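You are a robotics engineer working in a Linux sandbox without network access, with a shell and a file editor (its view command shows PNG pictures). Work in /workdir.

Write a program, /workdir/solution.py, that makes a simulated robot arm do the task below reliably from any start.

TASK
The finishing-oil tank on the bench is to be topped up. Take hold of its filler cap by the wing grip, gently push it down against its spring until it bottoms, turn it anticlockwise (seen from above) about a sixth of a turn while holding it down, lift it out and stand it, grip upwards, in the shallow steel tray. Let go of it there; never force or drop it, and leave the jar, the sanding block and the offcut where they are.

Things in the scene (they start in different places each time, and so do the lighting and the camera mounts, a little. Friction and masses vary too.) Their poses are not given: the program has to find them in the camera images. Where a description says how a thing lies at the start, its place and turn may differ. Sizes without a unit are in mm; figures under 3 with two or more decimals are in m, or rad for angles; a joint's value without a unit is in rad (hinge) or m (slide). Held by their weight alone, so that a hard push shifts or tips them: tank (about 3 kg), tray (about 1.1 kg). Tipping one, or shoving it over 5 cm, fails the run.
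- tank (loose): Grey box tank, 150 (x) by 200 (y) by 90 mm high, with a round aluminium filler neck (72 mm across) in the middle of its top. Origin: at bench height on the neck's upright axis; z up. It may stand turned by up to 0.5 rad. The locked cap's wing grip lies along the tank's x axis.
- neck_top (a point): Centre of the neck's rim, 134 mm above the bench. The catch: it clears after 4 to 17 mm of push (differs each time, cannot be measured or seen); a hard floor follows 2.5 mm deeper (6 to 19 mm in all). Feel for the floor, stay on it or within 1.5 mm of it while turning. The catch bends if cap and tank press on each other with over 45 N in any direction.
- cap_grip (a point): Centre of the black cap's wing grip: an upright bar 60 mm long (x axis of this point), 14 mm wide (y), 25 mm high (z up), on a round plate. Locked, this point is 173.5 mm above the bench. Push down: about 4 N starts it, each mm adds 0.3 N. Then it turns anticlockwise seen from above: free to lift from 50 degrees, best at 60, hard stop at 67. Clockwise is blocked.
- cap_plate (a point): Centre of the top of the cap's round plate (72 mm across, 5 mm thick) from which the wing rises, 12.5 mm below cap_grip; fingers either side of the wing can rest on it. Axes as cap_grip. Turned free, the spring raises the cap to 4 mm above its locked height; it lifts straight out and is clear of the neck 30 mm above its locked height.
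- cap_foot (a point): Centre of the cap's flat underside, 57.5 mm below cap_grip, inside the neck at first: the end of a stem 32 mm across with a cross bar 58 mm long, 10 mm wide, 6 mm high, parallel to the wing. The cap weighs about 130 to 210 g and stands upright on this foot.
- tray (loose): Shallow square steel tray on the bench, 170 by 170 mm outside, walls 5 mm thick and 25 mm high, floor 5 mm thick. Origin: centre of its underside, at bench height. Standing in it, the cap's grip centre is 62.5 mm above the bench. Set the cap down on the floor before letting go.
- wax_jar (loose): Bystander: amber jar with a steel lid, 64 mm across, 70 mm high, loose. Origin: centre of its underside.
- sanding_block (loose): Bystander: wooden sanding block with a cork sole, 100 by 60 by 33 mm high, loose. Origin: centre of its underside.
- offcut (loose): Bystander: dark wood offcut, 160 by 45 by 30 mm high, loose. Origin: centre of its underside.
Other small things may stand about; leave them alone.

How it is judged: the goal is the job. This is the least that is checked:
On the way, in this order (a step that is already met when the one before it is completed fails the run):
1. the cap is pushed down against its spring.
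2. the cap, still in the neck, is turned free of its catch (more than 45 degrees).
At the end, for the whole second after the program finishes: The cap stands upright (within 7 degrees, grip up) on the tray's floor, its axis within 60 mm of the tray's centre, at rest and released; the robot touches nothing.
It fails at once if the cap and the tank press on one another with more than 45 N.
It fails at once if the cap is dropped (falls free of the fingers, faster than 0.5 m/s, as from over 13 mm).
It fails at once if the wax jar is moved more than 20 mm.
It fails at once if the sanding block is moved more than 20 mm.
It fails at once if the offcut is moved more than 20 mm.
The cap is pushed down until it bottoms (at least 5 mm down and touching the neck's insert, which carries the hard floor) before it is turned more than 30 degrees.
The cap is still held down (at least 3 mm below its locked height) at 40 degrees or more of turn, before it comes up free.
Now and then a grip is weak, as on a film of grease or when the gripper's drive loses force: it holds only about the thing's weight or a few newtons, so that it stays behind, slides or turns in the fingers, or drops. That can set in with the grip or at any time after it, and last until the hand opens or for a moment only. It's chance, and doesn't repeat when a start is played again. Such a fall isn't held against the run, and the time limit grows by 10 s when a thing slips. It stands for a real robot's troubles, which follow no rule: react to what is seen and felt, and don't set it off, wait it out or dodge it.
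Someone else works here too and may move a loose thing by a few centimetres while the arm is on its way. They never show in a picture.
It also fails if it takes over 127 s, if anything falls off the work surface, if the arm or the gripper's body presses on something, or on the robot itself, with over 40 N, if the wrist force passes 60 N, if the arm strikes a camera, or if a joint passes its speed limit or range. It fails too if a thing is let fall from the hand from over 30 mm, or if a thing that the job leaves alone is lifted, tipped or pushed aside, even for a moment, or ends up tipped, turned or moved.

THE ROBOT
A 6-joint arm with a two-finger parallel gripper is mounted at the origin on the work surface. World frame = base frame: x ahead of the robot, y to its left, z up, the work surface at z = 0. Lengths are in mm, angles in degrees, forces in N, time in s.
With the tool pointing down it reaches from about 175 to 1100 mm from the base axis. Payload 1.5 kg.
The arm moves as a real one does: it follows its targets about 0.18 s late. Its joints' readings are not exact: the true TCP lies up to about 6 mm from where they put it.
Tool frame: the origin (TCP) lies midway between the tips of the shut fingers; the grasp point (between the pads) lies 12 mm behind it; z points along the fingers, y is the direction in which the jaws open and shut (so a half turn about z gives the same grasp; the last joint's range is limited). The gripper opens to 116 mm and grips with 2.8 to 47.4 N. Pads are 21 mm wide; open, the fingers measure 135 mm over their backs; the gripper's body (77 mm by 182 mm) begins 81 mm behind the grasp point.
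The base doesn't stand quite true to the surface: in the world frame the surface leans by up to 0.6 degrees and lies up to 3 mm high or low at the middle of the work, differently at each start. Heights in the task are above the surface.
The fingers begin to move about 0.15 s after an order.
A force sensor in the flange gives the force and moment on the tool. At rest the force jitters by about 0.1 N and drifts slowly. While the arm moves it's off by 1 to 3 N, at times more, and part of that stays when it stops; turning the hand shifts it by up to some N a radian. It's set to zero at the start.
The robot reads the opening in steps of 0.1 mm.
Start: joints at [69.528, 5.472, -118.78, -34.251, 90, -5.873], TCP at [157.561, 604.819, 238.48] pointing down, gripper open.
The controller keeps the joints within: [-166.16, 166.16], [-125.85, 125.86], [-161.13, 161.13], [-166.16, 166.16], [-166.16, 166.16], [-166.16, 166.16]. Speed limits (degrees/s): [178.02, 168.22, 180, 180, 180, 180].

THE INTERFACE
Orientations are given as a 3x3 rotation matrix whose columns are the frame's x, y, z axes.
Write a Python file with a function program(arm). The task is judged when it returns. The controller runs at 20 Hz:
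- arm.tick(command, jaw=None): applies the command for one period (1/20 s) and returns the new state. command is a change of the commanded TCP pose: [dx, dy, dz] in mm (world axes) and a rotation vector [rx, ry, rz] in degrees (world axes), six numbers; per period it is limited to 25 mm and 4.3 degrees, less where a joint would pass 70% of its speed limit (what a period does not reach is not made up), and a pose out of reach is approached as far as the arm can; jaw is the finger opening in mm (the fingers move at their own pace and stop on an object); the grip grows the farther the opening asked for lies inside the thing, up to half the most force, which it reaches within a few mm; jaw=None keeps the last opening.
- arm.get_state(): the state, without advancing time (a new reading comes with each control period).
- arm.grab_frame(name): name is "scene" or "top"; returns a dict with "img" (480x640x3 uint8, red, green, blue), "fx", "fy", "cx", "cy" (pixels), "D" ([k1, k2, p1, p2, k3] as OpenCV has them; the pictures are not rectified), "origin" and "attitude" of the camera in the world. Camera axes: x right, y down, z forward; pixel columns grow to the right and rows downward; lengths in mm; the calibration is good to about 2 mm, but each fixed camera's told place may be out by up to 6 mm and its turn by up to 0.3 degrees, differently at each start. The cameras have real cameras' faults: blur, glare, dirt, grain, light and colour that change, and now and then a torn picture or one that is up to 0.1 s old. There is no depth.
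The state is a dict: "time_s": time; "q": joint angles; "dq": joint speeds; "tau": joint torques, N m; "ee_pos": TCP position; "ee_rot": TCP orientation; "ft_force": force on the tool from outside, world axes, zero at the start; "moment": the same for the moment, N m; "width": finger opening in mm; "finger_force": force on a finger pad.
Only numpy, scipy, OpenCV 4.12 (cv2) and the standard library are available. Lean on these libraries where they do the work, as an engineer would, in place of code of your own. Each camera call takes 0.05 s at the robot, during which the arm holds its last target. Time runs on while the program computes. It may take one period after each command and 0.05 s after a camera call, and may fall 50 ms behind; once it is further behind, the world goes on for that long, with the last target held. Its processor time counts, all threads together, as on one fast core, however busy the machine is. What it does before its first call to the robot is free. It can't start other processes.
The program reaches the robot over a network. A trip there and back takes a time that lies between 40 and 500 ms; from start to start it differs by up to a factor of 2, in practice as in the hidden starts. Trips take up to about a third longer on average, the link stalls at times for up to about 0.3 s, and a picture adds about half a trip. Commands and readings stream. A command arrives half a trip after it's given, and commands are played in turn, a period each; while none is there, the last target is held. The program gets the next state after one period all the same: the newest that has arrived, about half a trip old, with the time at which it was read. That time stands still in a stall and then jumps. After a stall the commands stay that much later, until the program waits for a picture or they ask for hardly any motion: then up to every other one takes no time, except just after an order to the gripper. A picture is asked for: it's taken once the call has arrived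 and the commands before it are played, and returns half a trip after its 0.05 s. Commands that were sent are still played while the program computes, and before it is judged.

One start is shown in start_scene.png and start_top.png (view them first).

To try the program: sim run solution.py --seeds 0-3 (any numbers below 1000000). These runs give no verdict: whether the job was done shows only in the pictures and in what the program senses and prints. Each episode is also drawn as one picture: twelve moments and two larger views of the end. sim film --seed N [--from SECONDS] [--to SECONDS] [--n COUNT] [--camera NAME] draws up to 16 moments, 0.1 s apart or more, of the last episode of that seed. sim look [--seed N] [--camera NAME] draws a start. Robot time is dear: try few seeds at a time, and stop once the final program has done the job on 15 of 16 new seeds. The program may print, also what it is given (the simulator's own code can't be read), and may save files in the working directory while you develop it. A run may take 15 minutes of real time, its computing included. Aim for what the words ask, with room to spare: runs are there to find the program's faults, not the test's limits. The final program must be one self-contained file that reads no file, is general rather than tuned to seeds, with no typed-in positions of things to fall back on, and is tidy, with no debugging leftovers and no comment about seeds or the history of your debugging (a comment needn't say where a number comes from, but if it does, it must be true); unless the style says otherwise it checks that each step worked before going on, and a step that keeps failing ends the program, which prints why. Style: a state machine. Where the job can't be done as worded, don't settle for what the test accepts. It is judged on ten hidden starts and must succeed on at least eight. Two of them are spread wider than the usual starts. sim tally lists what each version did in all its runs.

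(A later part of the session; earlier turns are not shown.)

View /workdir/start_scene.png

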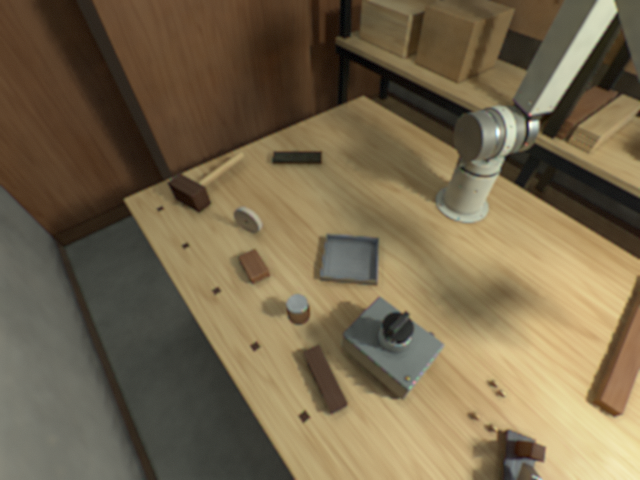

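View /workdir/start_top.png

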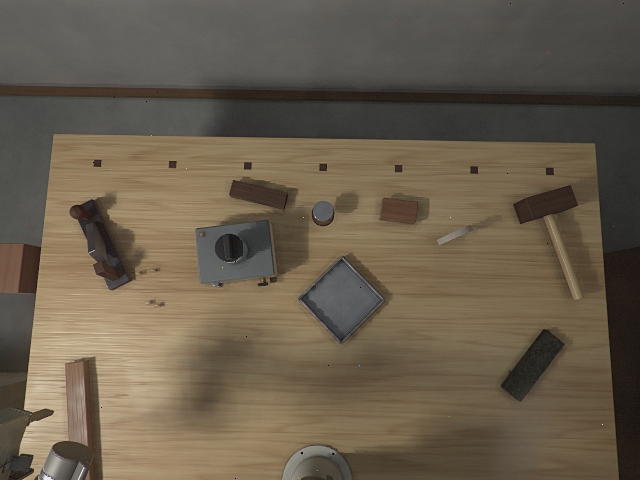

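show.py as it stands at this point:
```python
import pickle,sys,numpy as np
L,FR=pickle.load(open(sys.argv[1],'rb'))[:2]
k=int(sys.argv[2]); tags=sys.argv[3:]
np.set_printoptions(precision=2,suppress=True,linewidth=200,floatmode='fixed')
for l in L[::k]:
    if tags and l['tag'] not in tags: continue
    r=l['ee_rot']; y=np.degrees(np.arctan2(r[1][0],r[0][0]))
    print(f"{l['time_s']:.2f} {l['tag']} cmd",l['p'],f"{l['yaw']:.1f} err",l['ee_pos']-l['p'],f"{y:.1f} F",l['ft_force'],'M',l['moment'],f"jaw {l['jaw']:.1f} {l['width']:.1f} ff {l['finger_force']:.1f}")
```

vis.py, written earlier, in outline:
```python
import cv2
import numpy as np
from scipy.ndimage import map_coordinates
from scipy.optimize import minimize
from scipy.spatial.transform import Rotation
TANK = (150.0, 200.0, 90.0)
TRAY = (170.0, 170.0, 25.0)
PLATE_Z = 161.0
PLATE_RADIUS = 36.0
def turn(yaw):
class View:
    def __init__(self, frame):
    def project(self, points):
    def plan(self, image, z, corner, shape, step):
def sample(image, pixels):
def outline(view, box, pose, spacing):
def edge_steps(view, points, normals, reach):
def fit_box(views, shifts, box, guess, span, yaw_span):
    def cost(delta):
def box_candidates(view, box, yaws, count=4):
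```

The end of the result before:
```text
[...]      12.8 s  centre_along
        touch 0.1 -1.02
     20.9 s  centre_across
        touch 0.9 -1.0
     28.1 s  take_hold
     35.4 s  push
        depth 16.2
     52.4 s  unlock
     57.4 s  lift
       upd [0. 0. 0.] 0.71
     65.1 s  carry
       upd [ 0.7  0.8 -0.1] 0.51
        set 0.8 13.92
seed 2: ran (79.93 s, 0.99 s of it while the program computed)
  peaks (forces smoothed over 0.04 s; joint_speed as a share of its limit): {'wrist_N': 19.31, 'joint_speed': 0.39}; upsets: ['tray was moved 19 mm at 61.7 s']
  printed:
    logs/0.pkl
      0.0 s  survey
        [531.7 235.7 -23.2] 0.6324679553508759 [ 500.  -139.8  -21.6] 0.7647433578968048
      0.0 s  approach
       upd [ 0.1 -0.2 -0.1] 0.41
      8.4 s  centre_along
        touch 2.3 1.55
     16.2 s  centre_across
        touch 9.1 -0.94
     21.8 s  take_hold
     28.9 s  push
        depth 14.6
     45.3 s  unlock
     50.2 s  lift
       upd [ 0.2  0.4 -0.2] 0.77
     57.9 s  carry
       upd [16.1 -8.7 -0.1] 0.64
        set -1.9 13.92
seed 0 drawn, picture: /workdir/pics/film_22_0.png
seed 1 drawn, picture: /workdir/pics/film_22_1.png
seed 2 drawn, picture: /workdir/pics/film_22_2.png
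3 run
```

```bash
cd /workdir; python3 show.py logs/0.pkl 8 take_hold push unlock lift carry | cut -c1-170; python3 - <<'E'
import pickle,cv2,numpy as np
from vis import *
rows=[]
for k in (0,1):
  L,FR=pickle.load(open(f'logs/{k}.pkl','rb'))
  for cam in('top','scene'):
    row=[]
    fr=[f for f in FR if f[1]==cam]
    for f in fr[-4:]:
        p=np.array(f[3]['ee_pos']) if f is not fr[-1] else np.array(fr[-2][3]['ee_pos'])*[1,1,.3]
        u,v=View(f[2]).project(p-[0,0,30]).astype(int)
        row.append(cv2.resize(cv2.getRectSubPix(f[2]['img'],(140,110),(int(u),int(v)))[...,::-1],None,fx=3,fy=3,interpolation=cv2.INTER_CUBIC))
    rows.append(np.hstack(row))
cv2.imwrite('z.png',np.vstack(rows))
E
```

View /workdir/z.png

```text
21.88 take_hold cmd [526.41 228.88 174.00] -23.2 err [3.52 8.47 0.69] -23.2 F [-1.77 -1.07 -0.50] M [ 0.00 -0.03 -0.02] jaw 22.0 50.4 ff 0.0
22.24 take_hold cmd [526.41 228.88 174.00] -23.2 err [2.89 8.03 2.53] -23.0 F [-1.35 -0.70 -0.35] M [ 0.02 -0.03 -0.01] jaw 22.0 54.0 ff 0.0
22.64 take_hold cmd [526.41 228.88 174.00] -23.2 err [-0.01  0.97  1.04] -23.2 F [-2.14 -1.61 -0.12] M [ 0.00 -0.02 -0.01] jaw 22.0 27.0 ff 0.0
23.07 take_hold cmd [526.41 228.88 173.60] -23.2 err [0.21 0.47 1.43] -23.2 F [-2.18 -1.11 -0.08] M [-0.01 -0.02 -0.03] jaw 22.0 22.0 ff 0.0
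23.48 take_hold cmd [526.41 228.88 172.00] -23.2 err [-0.11  0.35  2.66] -23.2 F [-2.28 -1.34  0.25] M [-0.01 -0.02 -0.02] jaw 22.0 22.0 ff 0.0
23.88 take_hold cmd [526.41 228.88 170.40] -23.2 err [0.75 0.63 4.88] -23.2 F [-2.36 -1.51  0.87] M [-0.02 -0.01 -0.02] jaw 22.0 22.0 ff 0.0
24.24 take_hold cmd [526.41 228.88 168.80] -23.2 err [0.03 0.39 3.09] -23.2 F [-1.32 -0.52  0.82] M [-0.02 -0.01 -0.01] jaw 22.0 22.0 ff 0.0
24.67 take_hold cmd [526.41 228.88 167.20] -23.2 err [0.19 0.45 2.99] -23.2 F [-1.55 -1.94  0.67] M [-0.01 -0.00 -0.01] jaw 22.0 22.0 ff 0.0
25.06 take_hold cmd [526.41 228.88 165.60] -23.2 err [0.17 0.44 3.00] -23.2 F [-1.81 -1.44  0.36] M [-0.00 -0.01 -0.01] jaw 22.0 22.0 ff 0.0
25.47 take_hold cmd [526.41 228.88 164.40] -23.2 err [0.15 0.43 2.62] -23.2 F [-2.38 -0.88  0.04] M [-0.00 -0.02 -0.03] jaw 22.0 22.0 ff 0.0
25.87 take_hold cmd [526.41 228.88 162.80] -23.2 err [0.20 0.44 2.98] -23.2 F [-1.45 -1.16  0.22] M [-0.01 -0.01 -0.01] jaw 22.0 22.0 ff 0.0
26.27 take_hold cmd [526.41 228.88 161.20] -23.2 err [0.17 0.44 2.98] -23.2 F [-1.90 -1.44  0.12] M [-0.01 -0.02 -0.01] jaw 22.0 22.0 ff 0.0
26.68 take_hold cmd [526.41 228.88 159.80] -23.2 err [0.17 0.43 2.73] -23.2 F [-2.13 -2.05 -0.01] M [ 0.00 -0.02 -0.02] jaw 22.0 22.0 ff 0.0
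27.07 take_hold cmd [526.41 228.88 158.20] -23.2 err [0.18 0.44 3.14] -23.2 F [-2.42 -1.93  0.06] M [-0.01 -0.03 -0.01] jaw 22.0 22.0 ff 0.0
27.47 take_hold cmd [526.41 228.88 156.60] -23.2 err [0.17 0.43 3.12] -23.2 F [-2.41 -2.13  0.32] M [-0.00 -0.02 -0.02] jaw 22.0 22.0 ff 0.0
27.86 take_hold cmd [526.41 228.88 158.19] -23.2 err [0.64 0.58 0.51] -23.2 F [-4.23 -2.02  4.25] M [-0.19  0.51 -0.03] jaw 22.0 22.0 ff 1.9
28.27 take_hold cmd [526.41 228.88 158.35] -23.2 err [ 0.46  0.54 -1.09] -23.2 F [-2.32 -0.49  4.23] M [ 0.04  0.10 -0.01] jaw 0.0 22.0 ff 1.9
28.68 take_hold cmd [526.41 228.88 158.35] -23.2 err [-0.09  0.34 -1.12] -23.2 F [-0.24 -1.52  4.18] M [-0.04 -0.14 -0.00] jaw 0.0 13.9 ff 24.6
29.08 push cmd [526.42 228.88 158.17] -23.2 err [-0.31  0.28  0.45] -23.2 F [-0.19 -1.13  4.05] M [ 0.04 -0.24 -0.01] jaw 0.0 13.9 ff 24.4
29.46 push cmd [526.47 228.89 157.69] -23.2 err [-0.44  0.26  0.94] -23.2 F [-0.35 -0.87  3.73] M [ 0.05 -0.24 -0.01] jaw 0.0 13.9 ff 24.4
29.81 push cmd [526.51 228.90 157.27] -23.2 err [-0.47  0.23  1.36] -23.2 F [-0.31 -0.88  3.94] M [ 0.05 -0.24 -0.01] jaw 0.0 13.9 ff 24.4
30.25 push cmd [526.56 228.91 156.79] -23.2 err [-0.53  0.23  1.83] -23.2 F [-0.49 -0.83  3.92] M [ 0.05 -0.24 -0.01] jaw 0.0 13.9 ff 24.4
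30.63 push cmd [526.58 228.92 156.31] -23.2 err [-0.44  0.27  1.68] -23.2 F [-2.38 -1.53  4.00] M [-0.07  0.09 -0.01] jaw 0.0 13.9 ff 24.9
31.07 push cmd [526.56 228.91 156.07] -23.2 err [-0.09  0.38  1.01] -23.2 F [-2.43 -1.70  4.12] M [-0.10  0.28 -0.01] jaw 0.0 13.9 ff 25.1
31.46 push cmd [526.47 228.88 155.59] -23.2 err [0.18 0.47 1.34] -23.2 F [-2.68 -1.54  4.16] M [-0.10  0.33 -0.01] jaw 0.0 13.9 ff 25.2
31.88 push cmd [526.32 228.85 155.11] -23.2 err [0.44 0.54 1.48] -23.2 F [-3.88 -1.13  4.44] M [-0.12  0.63 -0.01] jaw 0.0 13.9 ff 25.5
32.27 push cmd [526.00 228.80 154.63] -23.2 err [0.87 0.66 1.74] -23.2 F [-5.88 -1.19  4.68] M [-0.09  1.07 -0.02] jaw 0.0 13.9 ff 25.8
32.68 push cmd [525.53 228.78 154.21] -23.2 err [1.43 0.75 2.02] -23.2 F [-8.04 -1.05  5.26] M [-0.04  1.49 -0.02] jaw 0.0 13.9 ff 26.2
33.07 push cmd [524.93 228.76 153.73] -23.2 err [2.09 0.80 2.47] -23.2 F [-9.14 -1.00  5.25] M [-0.08  1.77 -0.03] jaw 0.0 13.9 ff 26.4
33.47 push cmd [524.33 228.73 153.25] -23.2 err [2.74 0.85 2.96] -23.2 F [-10.02  -1.29   4.36] M [-0.13  1.97 -0.04] jaw 0.0 13.9 ff 26.6
33.87 push cmd [523.73 228.73 152.77] -23.2 err [3.33 0.88 3.39] -23.2 F [-10.00  -0.10   5.93] M [ 0.10  2.01 -0.01] jaw 0.0 13.9 ff 26.3
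34.25 push cmd [523.13 228.77 152.29] -23.2 err [3.88 0.83 3.76] -23.2 F [-8.73 -0.24  5.68] M [0.19 1.78 0.01] jaw 0.0 13.9 ff 26.2
34.67 push cmd [522.61 228.84 151.87] -23.2 err [4.29 0.70 3.98] -23.2 F [-7.54 -0.01  5.38] M [ 0.25  1.44 -0.00] jaw 0.0 13.9 ff 26.0
35.08 push cmd [522.03 228.96 151.39] -23.2 err [4.79 0.57 4.33] -23.2 F [-6.55 -0.13  4.97] M [ 0.29  1.23 -0.00] jaw 0.0 13.9 ff 25.8
35.48 push cmd [521.54 229.09 150.91] -23.2 err [5.20 0.39 4.65] -23.2 F [-5.58  0.23  4.73] M [ 0.35  0.95 -0.01] jaw 0.0 13.9 ff 25.6
35.88 push cmd [521.23 229.23 150.43] -23.2 err [ 4.60 -0.14  4.20] -23.3 F [ 0.16 -0.84  4.53] M [ 0.08 -0.28 -0.02] jaw 0.0 13.9 ff 24.4
36.27 push cmd [521.35 229.30 149.95] -23.2 err [ 2.45 -0.79  2.90] -23.4 F [0.36 1.44 5.01] M [ 0.47 -0.59 -0.07] jaw 0.0 13.9 ff 24.6
36.68 push cmd [521.49 229.45 149.47] -23.2 err [ 2.42 -0.91  3.31] -23.4 F [-1.46  0.30  5.32] M [ 0.23 -0.14 -0.05] jaw 0.0 13.9 ff 25.1
37.08 push cmd [521.53 229.52 148.99] -23.2 err [ 2.41 -0.98  2.96] -23.4 F [-0.84  0.60  5.67] M [ 0.23 -0.13 -0.04] jaw 0.0 13.9 ff 25.1
37.46 push cmd [521.55 229.57 148.51] -23.2 err [ 2.43 -1.02  2.95] -23.4 F [-1.47  0.43  5.97] M [ 0.18 -0.02 -0.04] jaw 0.0 13.9 ff 25.2
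37.83 push cmd [521.55 229.58 148.21] -23.2 err [ 2.37 -1.04  2.68] -23.4 F [-0.35  0.62  6.48] M [ 0.25 -0.17 -0.03] jaw 0.0 13.9 ff 25.1
38.27 push cmd [521.58 229.65 147.73] -23.2 err [ 2.37 -1.10  2.80] -23.4 F [-1.13  0.09  6.53] M [ 0.22 -0.08 -0.03] jaw 0.0 13.9 ff 25.1
38.67 push cmd [521.58 229.68 147.31] -23.2 err [ 2.41 -1.13  2.81] -23.4 F [-1.44  0.14  6.58] M [ 0.16  0.04 -0.04] jaw 0.0 13.9 ff 25.2
39.08 push cmd [521.57 229.70 146.83] -23.2 err [ 2.45 -1.14  2.85] -23.4 F [-2.13  0.18  6.64] M [ 0.09  0.15 -0.03] jaw 0.0 13.9 ff 25.4
39.48 push cmd [521.56 229.73 146.35] -23.2 err [ 2.40 -1.18  2.82] -23.4 F [-1.74 -0.15  6.75] M [ 0.21 -0.06 -0.03] jaw 0.0 13.9 ff 25.2
39.88 push cmd [521.57 229.77 145.87] -23.2 err [ 2.40 -1.22  2.84] -23.4 F [-1.60  0.11  6.43] M [ 0.19 -0.04 -0.03] jaw 0.0 13.9 ff 25.2
40.27 push cmd [521.57 229.81 145.39] -23.2 err [ 2.40 -1.25  2.84] -23.4 F [-2.13 -0.46  6.69] M [ 0.19 -0.01 -0.03] jaw 0.0 13.9 ff 25.3
40.67 push cmd [521.57 229.84 144.91] -23.2 err [ 2.41 -1.29  2.79] -23.4 F [-1.96 -0.31  6.93] M [ 0.17  0.01 -0.02] jaw 0.0 13.9 ff 25.3
41.05 push cmd [521.56 229.86 144.43] -23.2 err [ 2.40 -1.31  2.83] -23.4 F [-2.20 -0.11  6.47] M [ 0.16  0.03 -0.02] jaw 0.0 13.9 ff 25.3
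41.47 push cmd [521.55 229.88 143.95] -23.2 err [ 2.42 -1.34  2.82] -23.4 F [-2.34 -0.16  6.56] M [ 0.15  0.06 -0.01] jaw 0.0 13.9 ff 25.3
41.88 push cmd [521.54 229.90 143.47] -23.2 err [ 2.45 -1.34  2.83] -23.4 F [-2.68 -0.86  6.48] M [ 0.15  0.08 -0.01] jaw 0.0 13.9 ff 25.4
42.27 push cmd [521.52 229.92 142.99] -23.2 err [ 2.46 -1.36  2.82] -23.4 F [-2.60 -0.55  7.33] M [ 0.14  0.10 -0.01] jaw 0.0 13.9 ff 25.4
42.67 push cmd [521.50 229.95 142.51] -23.2 err [ 2.50 -1.39  2.86] -23.4 F [-2.54 -0.61  8.05] M [ 0.14  0.13 -0.01] jaw 0.0 13.9 ff 25.4
43.07 push cmd [521.47 229.97 142.03] -23.2 err [ 2.52 -1.42  2.88] -23.4 F [-3.12 -0.82  8.04] M [ 0.13  0.16 -0.02] jaw 0.0 13.9 ff 25.5
43.48 push cmd [521.36 229.99 141.55] -23.2 err [ 2.82 -1.39  3.20] -23.4 F [-4.91 -1.35 11.75] M [-0.12  0.75 -0.01] jaw 0.0 13.9 ff 26.6
43.80 push cmd [521.09 229.93 141.77] -23.2 err [ 3.39 -1.25  2.97] -23.4 F [-4.78 -1.72 13.69] M [-0.23  0.82 -0.01] jaw 0.0 13.9 ff 26.9
44.22 push cmd [520.81 229.85 141.82] -23.2 err [ 3.92 -1.10  2.94] -23.4 F [-4.95 -2.11 13.72] M [-0.24  0.87 -0.01] jaw 0.0 13.9 ff 27.0
44.67 push cmd [520.45 229.76 141.88] -23.2 err [ 4.23 -1.02  2.86] -23.4 F [-3.75 -1.56 16.50] M [-0.17  0.60 -0.01] jaw 0.0 13.9 ff 27.2
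45.02 push cmd [520.20 229.69 142.01] -23.2 err [ 4.48 -0.96  2.73] -23.4 F [-4.03 -1.56 16.65] M [-0.16  0.60 -0.01] jaw 0.0 13.9 ff 27.2
45.48 unlock cmd [519.97 229.63 142.14] -20.2 err [ 4.72 -0.88  2.60] -23.4 F [-3.90 -1.54 16.54] M [-0.16  0.60 -0.01] jaw 0.0 13.9 ff 27.2
45.88 unlock cmd [519.73 229.58 142.28] -14.9 err [ 4.94 -0.67  2.48] -22.3 F [-2.26 -0.95 18.13] M [-0.02  0.11 -0.06] jaw 0.0 13.9 ff 27.4
46.28 unlock cmd [519.72 229.62 142.40] -8.9 err [ 4.82 -0.25  2.39] -16.5 F [-1.64  0.09 14.61] M [ 0.37  0.09 -0.05] jaw 0.0 13.9 ff 27.2
46.68 unlock cmd [519.67 229.75 142.50] -2.9 err [ 4.84 -0.31  2.29] -11.1 F [-1.95  0.76 15.40] M [ 0.43  0.14 -0.07] jaw 0.0 13.9 ff 27.3
47.08 unlock cmd [519.61 229.91 142.60] 3.1 err [ 4.84 -0.33  2.19] -5.3 F [-1.62  0.32 15.69] M [ 0.43  0.17 -0.05] jaw 0.0 13.9 ff 27.3
47.48 unlock cmd [519.54 230.06 142.71] 9.1 err [ 4.86 -0.34  2.09] 0.7 F [-1.77  0.19 16.42] M [ 0.41  0.20 -0.05] jaw 0.0 13.9 ff 27.3
47.88 unlock cmd [519.45 230.20 142.83] 15.1 err [ 4.87 -0.32  1.97] 6.7 F [-1.55  1.12 16.35] M [ 0.41  0.25 -0.06] jaw 0.0 13.9 ff 27.4
48.26 unlock cmd [519.35 230.35 142.95] 21.1 err [ 4.90 -0.32  1.84] 12.4 F [-1.17  0.26 15.47] M [ 0.40  0.30 -0.05] jaw 0.0 13.9 ff 27.4
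48.61 unlock cmd [519.24 230.47 143.05] 26.3 err [ 4.94 -0.30  1.73] 17.7 F [-1.07  0.34 15.69] M [ 0.38  0.33 -0.05] jaw 0.0 13.9 ff 27.4
49.07 unlock cmd [519.11 230.61 143.17] 32.3 err [ 4.99 -0.24  1.61] 24.5 F [-2.09  0.52 15.97] M [ 0.35  0.38 -0.06] jaw 0.0 13.9 ff 27.3
49.48 unlock cmd [519.00 230.67 143.28] 37.6 err [ 5.11 -0.37  1.49] 30.5 F [-0.70 -1.93 14.45] M [-0.04  0.15 -0.08] jaw 0.0 13.9 ff 27.2
49.86 unlock cmd [519.00 230.62 143.39] 37.6 err [ 5.15 -0.39  1.39] 35.9 F [ 0.54 -2.04 15.49] M [-0.39 -0.13 -0.08] jaw 0.0 13.9 ff 27.0
50.23 lift cmd [519.04 230.48 143.74] 37.6 err [ 5.14 -0.30  1.06] 37.2 F [ 0.80 -2.81 15.70] M [-0.41 -0.16 -0.08] jaw 0.0 13.9 ff 26.9
50.68 lift cmd [519.08 230.36 145.49] 37.6 err [ 4.97 -0.22 -0.65] 37.2 F [ 2.73 -2.24 12.77] M [-0.32 -0.68 -0.04] jaw 0.0 13.9 ff 26.1
51.07 lift cmd [519.38 230.23 147.49] 37.6 err [ 4.07 -0.39 -2.21] 37.2 F [ 3.26 -2.05  7.27] M [-0.37 -0.90 -0.04] jaw 0.0 13.9 ff 25.3
51.48 lift cmd [519.80 230.05 149.49] 37.6 err [ 3.16 -0.59 -2.87] 37.2 F [ 5.47 -2.58  6.31] M [-0.47 -1.34 -0.04] jaw 0.0 13.9 ff 24.8
51.84 lift cmd [520.37 229.87 151.49] 37.6 err [ 2.30 -0.70 -3.61] 37.2 F [ 7.65 -2.68  4.72] M [-0.51 -1.98 -0.06] jaw 0.0 13.9 ff 24.4
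52.25 lift cmd [520.89 229.75 153.24] 37.6 err [ 1.51 -0.89 -4.02] 37.3 F [11.47 -2.40  4.44] M [-0.52 -2.78 -0.05] jaw 0.0 13.9 ff 24.6
52.65 lift cmd [521.48 229.64 155.24] 37.6 err [ 0.77 -1.00 -4.64] 37.3 F [11.69 -3.33  3.36] M [-0.64 -2.98 -0.05] jaw 0.0 13.9 ff 25.0
53.08 lift cmd [522.06 229.52 157.24] 37.6 err [ 0.25 -0.83 -4.93] 37.4 F [10.82 -3.64  2.69] M [-0.61 -2.81 -0.06] jaw 0.0 13.9 ff 25.0
53.46 lift cmd [522.65 229.39 159.24] 37.6 err [-0.32 -0.68 -5.47] 37.4 F [ 9.71 -3.22  1.79] M [-0.62 -2.64 -0.05] jaw 0.0 13.9 ff 25.0
53.88 lift cmd [523.23 229.24 161.24] 37.6 err [-0.85 -0.53 -5.85] 37.4 F [ 9.25 -2.99  1.94] M [-0.65 -2.46 -0.04] jaw 0.0 13.9 ff 24.9
54.27 lift cmd [523.81 229.09 163.24] 37.6 err [-1.39 -0.33 -6.33] 37.4 F [ 7.90 -3.61  1.79] M [-0.65 -2.32 -0.04] jaw 0.0 13.9 ff 24.9
54.67 lift cmd [524.39 228.92 165.24] 37.6 err [-1.91 -0.15 -6.71] 37.5 F [ 8.06 -4.01  1.50] M [-0.66 -2.15 -0.05] jaw 0.0 13.9 ff 24.9
55.06 lift cmd [524.96 228.74 167.24] 37.6 err [-2.42  0.06 -7.18] 37.5 F [ 6.37 -3.79  1.17] M [-0.65 -2.00 -0.05] jaw 0.0 13.9 ff 24.9
55.48 lift cmd [525.53 228.55 171.69] 37.6 err [-2.94  0.27 -9.99] 37.5 F [ 6.29 -3.32  0.79] M [-0.64 -1.86 -0.03] jaw 0.0 13.9 ff 24.8
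55.86 lift cmd [526.10 228.36 176.49] 37.6 err [ -3.68   0.34 -12.29] 37.6 F [ 9.38 -3.81 -3.03] M [-0.75 -2.60 -0.03] jaw 0.0 13.9 ff 24.6
56.24 lift cmd [526.53 228.23 180.09] 37.6 err [ -4.07   0.52 -12.00] 37.6 F [ 7.64 -3.02 -3.93] M [-0.69 -2.20 -0.03] jaw 0.0 13.9 ff 24.6
56.62 lift cmd [527.11 228.08 184.89] 37.6 err [ -4.90   0.19 -14.22] 37.6 F [ 5.43 -1.86 -3.68] M [-0.43 -1.59 -0.02] jaw 0.0 13.9 ff 24.5
57.07 lift cmd [527.11 228.08 207.02] 37.6 err [ -1.10   0.42 -24.75] 37.6 F [-0.85 -0.98 -2.18] M [ 0.01 -0.01 -0.02] jaw 0.0 13.9 ff 24.9
57.47 lift cmd [527.11 228.08 209.35] 37.6 err [ -0.23   0.22 -13.11] 37.5 F [-0.11 -0.39 -2.16] M [-0.01  0.01 -0.01] jaw 0.0 13.9 ff 24.9
57.85 lift cmd [527.11 228.08 209.35] 37.6 err [0.39 0.51 1.17] 37.6 F [-0.48 -0.48 -1.87] M [-0.01  0.01 -0.01] jaw 0.0 13.9 ff 24.9
59.48 carry cmd [524.10 187.25 209.35] 37.6 err [ 3.27 41.30  1.06] 37.6 F [-0.66 -0.55 -1.82] M [ 0.00 -0.01 -0.01] jaw 0.0 13.9 ff 24.9
59.88 carry cmd [516.41  82.91 209.35] 37.6 err [ 10.91 122.61   2.18] 37.6 F [-0.57 -0.05 -2.52] M [ 0.07  0.01 -0.01] jaw 0.0 13.9 ff 24.9
60.28 carry cmd [507.45 -38.64 209.35] 37.6 err [ 12.78 156.63   1.69] 37.6 F [-1.60 -0.73 -2.91] M [ 0.03 -0.00 -0.02] jaw 0.0 13.9 ff 24.9
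60.68 carry cmd [ 501.21 -123.43  209.35] 37.6 err [  9.81 120.09   1.69] 37.5 F [-0.42 -0.30 -2.19] M [-0.01  0.00 -0.02] jaw 0.0 13.9 ff 24.9
61.07 carry cmd [ 500.00 -139.76  203.36] 37.6 err [-0.21 40.10  6.82] 37.4 F [-0.65 -1.43 -1.62] M [-0.04  0.01 -0.02] jaw 0.0 13.9 ff 24.9
61.44 carry cmd [ 500.00 -139.76  144.33] 37.6 err [-1.22  2.06 65.07] 37.5 F [-0.44 -1.40 -1.31] M [-0.04 -0.03 -0.02] jaw 0.0 13.9 ff 24.9
61.87 carry cmd [ 500.00 -139.76   91.04] 37.6 err [ 3.71 -0.42 81.02] 37.6 F [-0.53 -0.30 -0.09] M [ 0.01  0.01 -0.02] jaw 0.0 13.9 ff 24.9
62.24 carry cmd [ 500.00 -139.76   88.35] 37.6 err [ 2.82 -0.06 20.71] 37.6 F [ 0.17 -0.71 -2.72] M [-0.00  0.01 -0.02] jaw 0.0 13.9 ff 24.8
62.62 carry cmd [ 500.00 -139.76   88.35] 37.6 err [1.15 0.57 1.74] 37.6 F [-0.47 -1.60 -1.83] M [ 0.01  0.01 -0.02] jaw 0.0 13.9 ff 24.9
64.21 carry cmd [ 501.28 -140.45   85.97] 37.6 err [-1.12  1.06  3.09] 37.6 F [ 0.28 -1.22 -1.83] M [ 0.02  0.00 -0.00] jaw 0.0 13.9 ff 24.9
64.62 carry cmd [ 515.74 -148.29   58.96] 37.6 err [-15.39   8.72  29.06] 37.6 F [ 0.12 -0.44 -1.08] M [ 0.00 -0.00  0.00] jaw 0.0 13.9 ff 24.9
65.02 carry cmd [ 516.06 -148.47   58.35] 37.6 err [-5.53  3.68  7.35] 37.6 F [-0.93 -1.25 -2.20] M [-0.01 -0.03 -0.01] jaw 0.0 13.9 ff 24.9
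65.43 carry cmd [ 516.06 -148.47   58.25] 37.6 err [-0.27  0.54  0.52] 37.6 F [-1.42  0.01 -1.92] M [-0.01 -0.01 -0.02] jaw 0.0 13.9 ff 24.9
65.83 carry cmd [ 516.06 -148.47   57.45] 37.6 err [0.03 0.41 1.51] 37.6 F [-1.34 -0.47 -2.25] M [ 0.01 -0.01 -0.01] jaw 0.0 13.9 ff 24.9
66.16 carry cmd [ 516.06 -148.47   56.65] 37.6 err [0.44 0.24 2.62] 37.6 F [-0.64 -0.23 -2.51] M [ 0.01 -0.00 -0.02] jaw 0.0 13.9 ff 24.9
66.63 carry cmd [ 516.06 -148.47   55.85] 37.6 err [0.18 0.35 1.82] 37.6 F [-0.69 -0.54 -1.97] M [ 0.01  0.00 -0.01] jaw 0.0 13.9 ff 24.9
67.00 carry cmd [ 516.06 -148.47   55.05] 37.6 err [0.22 0.33 1.91] 37.6 F [-1.07 -0.45 -2.10] M [ 0.01  0.00 -0.02] jaw 0.0 13.9 ff 24.9
67.43 carry cmd [ 516.06 -148.47   54.25] 37.6 err [0.26 0.32 1.87] 37.6 F [-0.76 -0.27 -2.25] M [ 0.01 -0.00 -0.01] jaw 0.0 13.9 ff 24.9
67.83 carry cmd [ 516.06 -148.47   53.45] 37.6 err [0.28 0.31 1.90] 37.6 F [-1.05 -0.66 -2.14] M [ 0.01 -0.01 -0.02] jaw 0.0 13.9 ff 24.9
68.23 carry cmd [ 516.06 -148.47   52.65] 37.6 err [0.36 0.38 1.91] 37.6 F [-0.47 -0.84 -1.52] M [ 0.00  0.00 -0.02] jaw 0.0 13.9 ff 24.9
68.62 carry cmd [ 516.06 -148.47   51.95] 37.6 err [0.37 0.37 1.85] 37.6 F [-0.30 -0.79 -1.57] M [ 0.01  0.01 -0.01] jaw 0.0 13.9 ff 24.9
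69.03 carry cmd [ 516.06 -148.47   51.15] 37.6 err [0.42 0.36 1.95] 37.6 F [-0.15 -1.11 -1.76] M [ 0.01 -0.00 -0.02] jaw 0.0 13.9 ff 24.9
69.41 carry cmd [ 516.06 -148.47   50.35] 37.6 err [0.42 0.36 1.99] 37.6 F [-0.88 -1.02 -1.85] M [-0.00 -0.01 -0.02] jaw 0.0 13.9 ff 24.9
69.83 carry cmd [ 516.06 -148.47   49.55] 37.6 err [0.44 0.34 1.91] 37.6 F [-0.94 -1.28 -1.59] M [-0.00 -0.01 -0.02] jaw 0.0 13.9 ff 24.9
70.22 carry cmd [ 516.06 -148.47   48.75] 37.6 err [0.46 0.33 1.93] 37.6 F [-1.04 -1.06 -1.32] M [ 0.00 -0.01 -0.03] jaw 0.0 13.9 ff 24.9
70.63 carry cmd [ 516.06 -148.47   47.95] 37.6 err [0.49 0.33 1.99] 37.6 F [-0.75 -1.16 -1.26] M [ 0.00 -0.01 -0.01] jaw 0.0 13.9 ff 24.9
71.03 carry cmd [ 516.06 -148.47   47.15] 37.6 err [0.51 0.32 2.01] 37.6 F [-0.90 -1.46 -0.97] M [ 0.00 -0.01 -0.03] jaw 0.0 13.9 ff 24.9
71.42 carry cmd [ 516.06 -148.47   46.35] 37.6 err [0.49 0.32 2.04] 37.6 F [-0.99 -0.94 -1.18] M [ 0.00 -0.01 -0.02] jaw 0.0 13.9 ff 24.9
71.83 carry cmd [ 516.06 -148.47   45.55] 37.6 err [0.50 0.32 1.94] 37.6 F [-0.69 -1.01 -1.05] M [-0.01 -0.01 -0.02] jaw 0.0 13.9 ff 24.9
72.22 carry cmd [ 516.06 -148.47   44.75] 37.6 err [0.50 0.32 1.97] 37.6 F [-0.46 -1.00  0.14] M [-0.01 -0.01 -0.01] jaw 0.0 13.9 ff 24.9
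72.62 carry cmd [ 516.06 -148.47   45.15] 37.6 err [0.89 0.15 1.24] 37.6 F [-1.41  0.30  5.06] M [0.13 0.29 0.01] jaw 0.0 13.9 ff 25.0
73.03 carry cmd [ 516.06 -148.47   45.15] 37.6 err [1.22 0.01 1.21] 37.6 F [-2.60  0.32  9.38] M [0.25 0.48 0.01] jaw 50.0 13.9 ff 25.1
73.41 carry cmd [ 516.06 -148.47   45.15] 37.6 err [1.24 0.02 1.22] 37.6 F [-2.37  0.23  9.80] M [0.24 0.49 0.00] jaw 50.0 13.9 ff 25.1
73.81 carry cmd [ 516.06 -148.47   45.15] 37.6 err [ 1.46 -0.31  1.46] 37.6 F [ 0.34 -1.90  9.70] M [-0.22 -0.17 -0.02] jaw 50.0 48.6 ff 4.6
74.22 carry cmd [ 516.06 -148.47   87.61] 37.6 err [  1.50  -0.32 -40.99] 37.6 F [ 0.26 -1.76  9.84] M [-0.25 -0.20 -0.01] jaw 50.0 49.9 ff 4.6
74.62 carry cmd [ 516.06 -148.47  172.54] 37.6 err [  -1.28    0.88 -106.55] 37.6 F [-0.21  0.55 -0.84] M [ 0.00 -0.01 -0.02] jaw 50.0 50.0 ff 0.0
75.02 carry cmd [ 516.06 -148.47  215.00] 37.6 err [ -4.56   2.27 -74.14] 37.6 F [-0.02 -0.46  0.46] M [ 0.00 -0.01 -0.01] jaw 50.0 50.0 ff 0.0
75.43 carry cmd [ 477.64 -137.42  229.06] 37.6 err [ 35.58  -9.51 -22.31] 37.6 F [-1.56 -0.92 -0.44] M [ 0.02 -0.00 -0.03] jaw 50.0 50.0 ff 0.0
75.76 carry cmd [ 387.81 -111.57  261.94] 37.6 err [119.23 -33.83 -38.69] 37.6 F [-1.46 -1.88 -0.15] M [ 0.01 -0.06 -0.02] jaw 50.0 50.0 ff 0.0
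76.23 carry cmd [306.01 -88.04 291.88] 37.6 err [110.84 -31.54 -36.07] 37.6 F [ 0.27 -1.91 -0.11] M [ 0.02  0.00 -0.02] jaw 50.0 50.0 ff 0.0
76.63 carry cmd [283.83 -81.66 300.00] 37.6 err [ 43.25 -12.14 -10.70] 37.6 F [-1.67 -0.98  1.22] M [ 0.04  0.02 -0.03] jaw 50.0 50.0 ff 0.0
77.03 carry cmd [283.83 -81.66 300.00] 37.6 err [ 2.57 -0.53  3.66] 37.6 F [-0.65 -0.91  0.22] M [ 0.02  0.02 -0.01] jaw 50.0 50.0 ff 0.0
```

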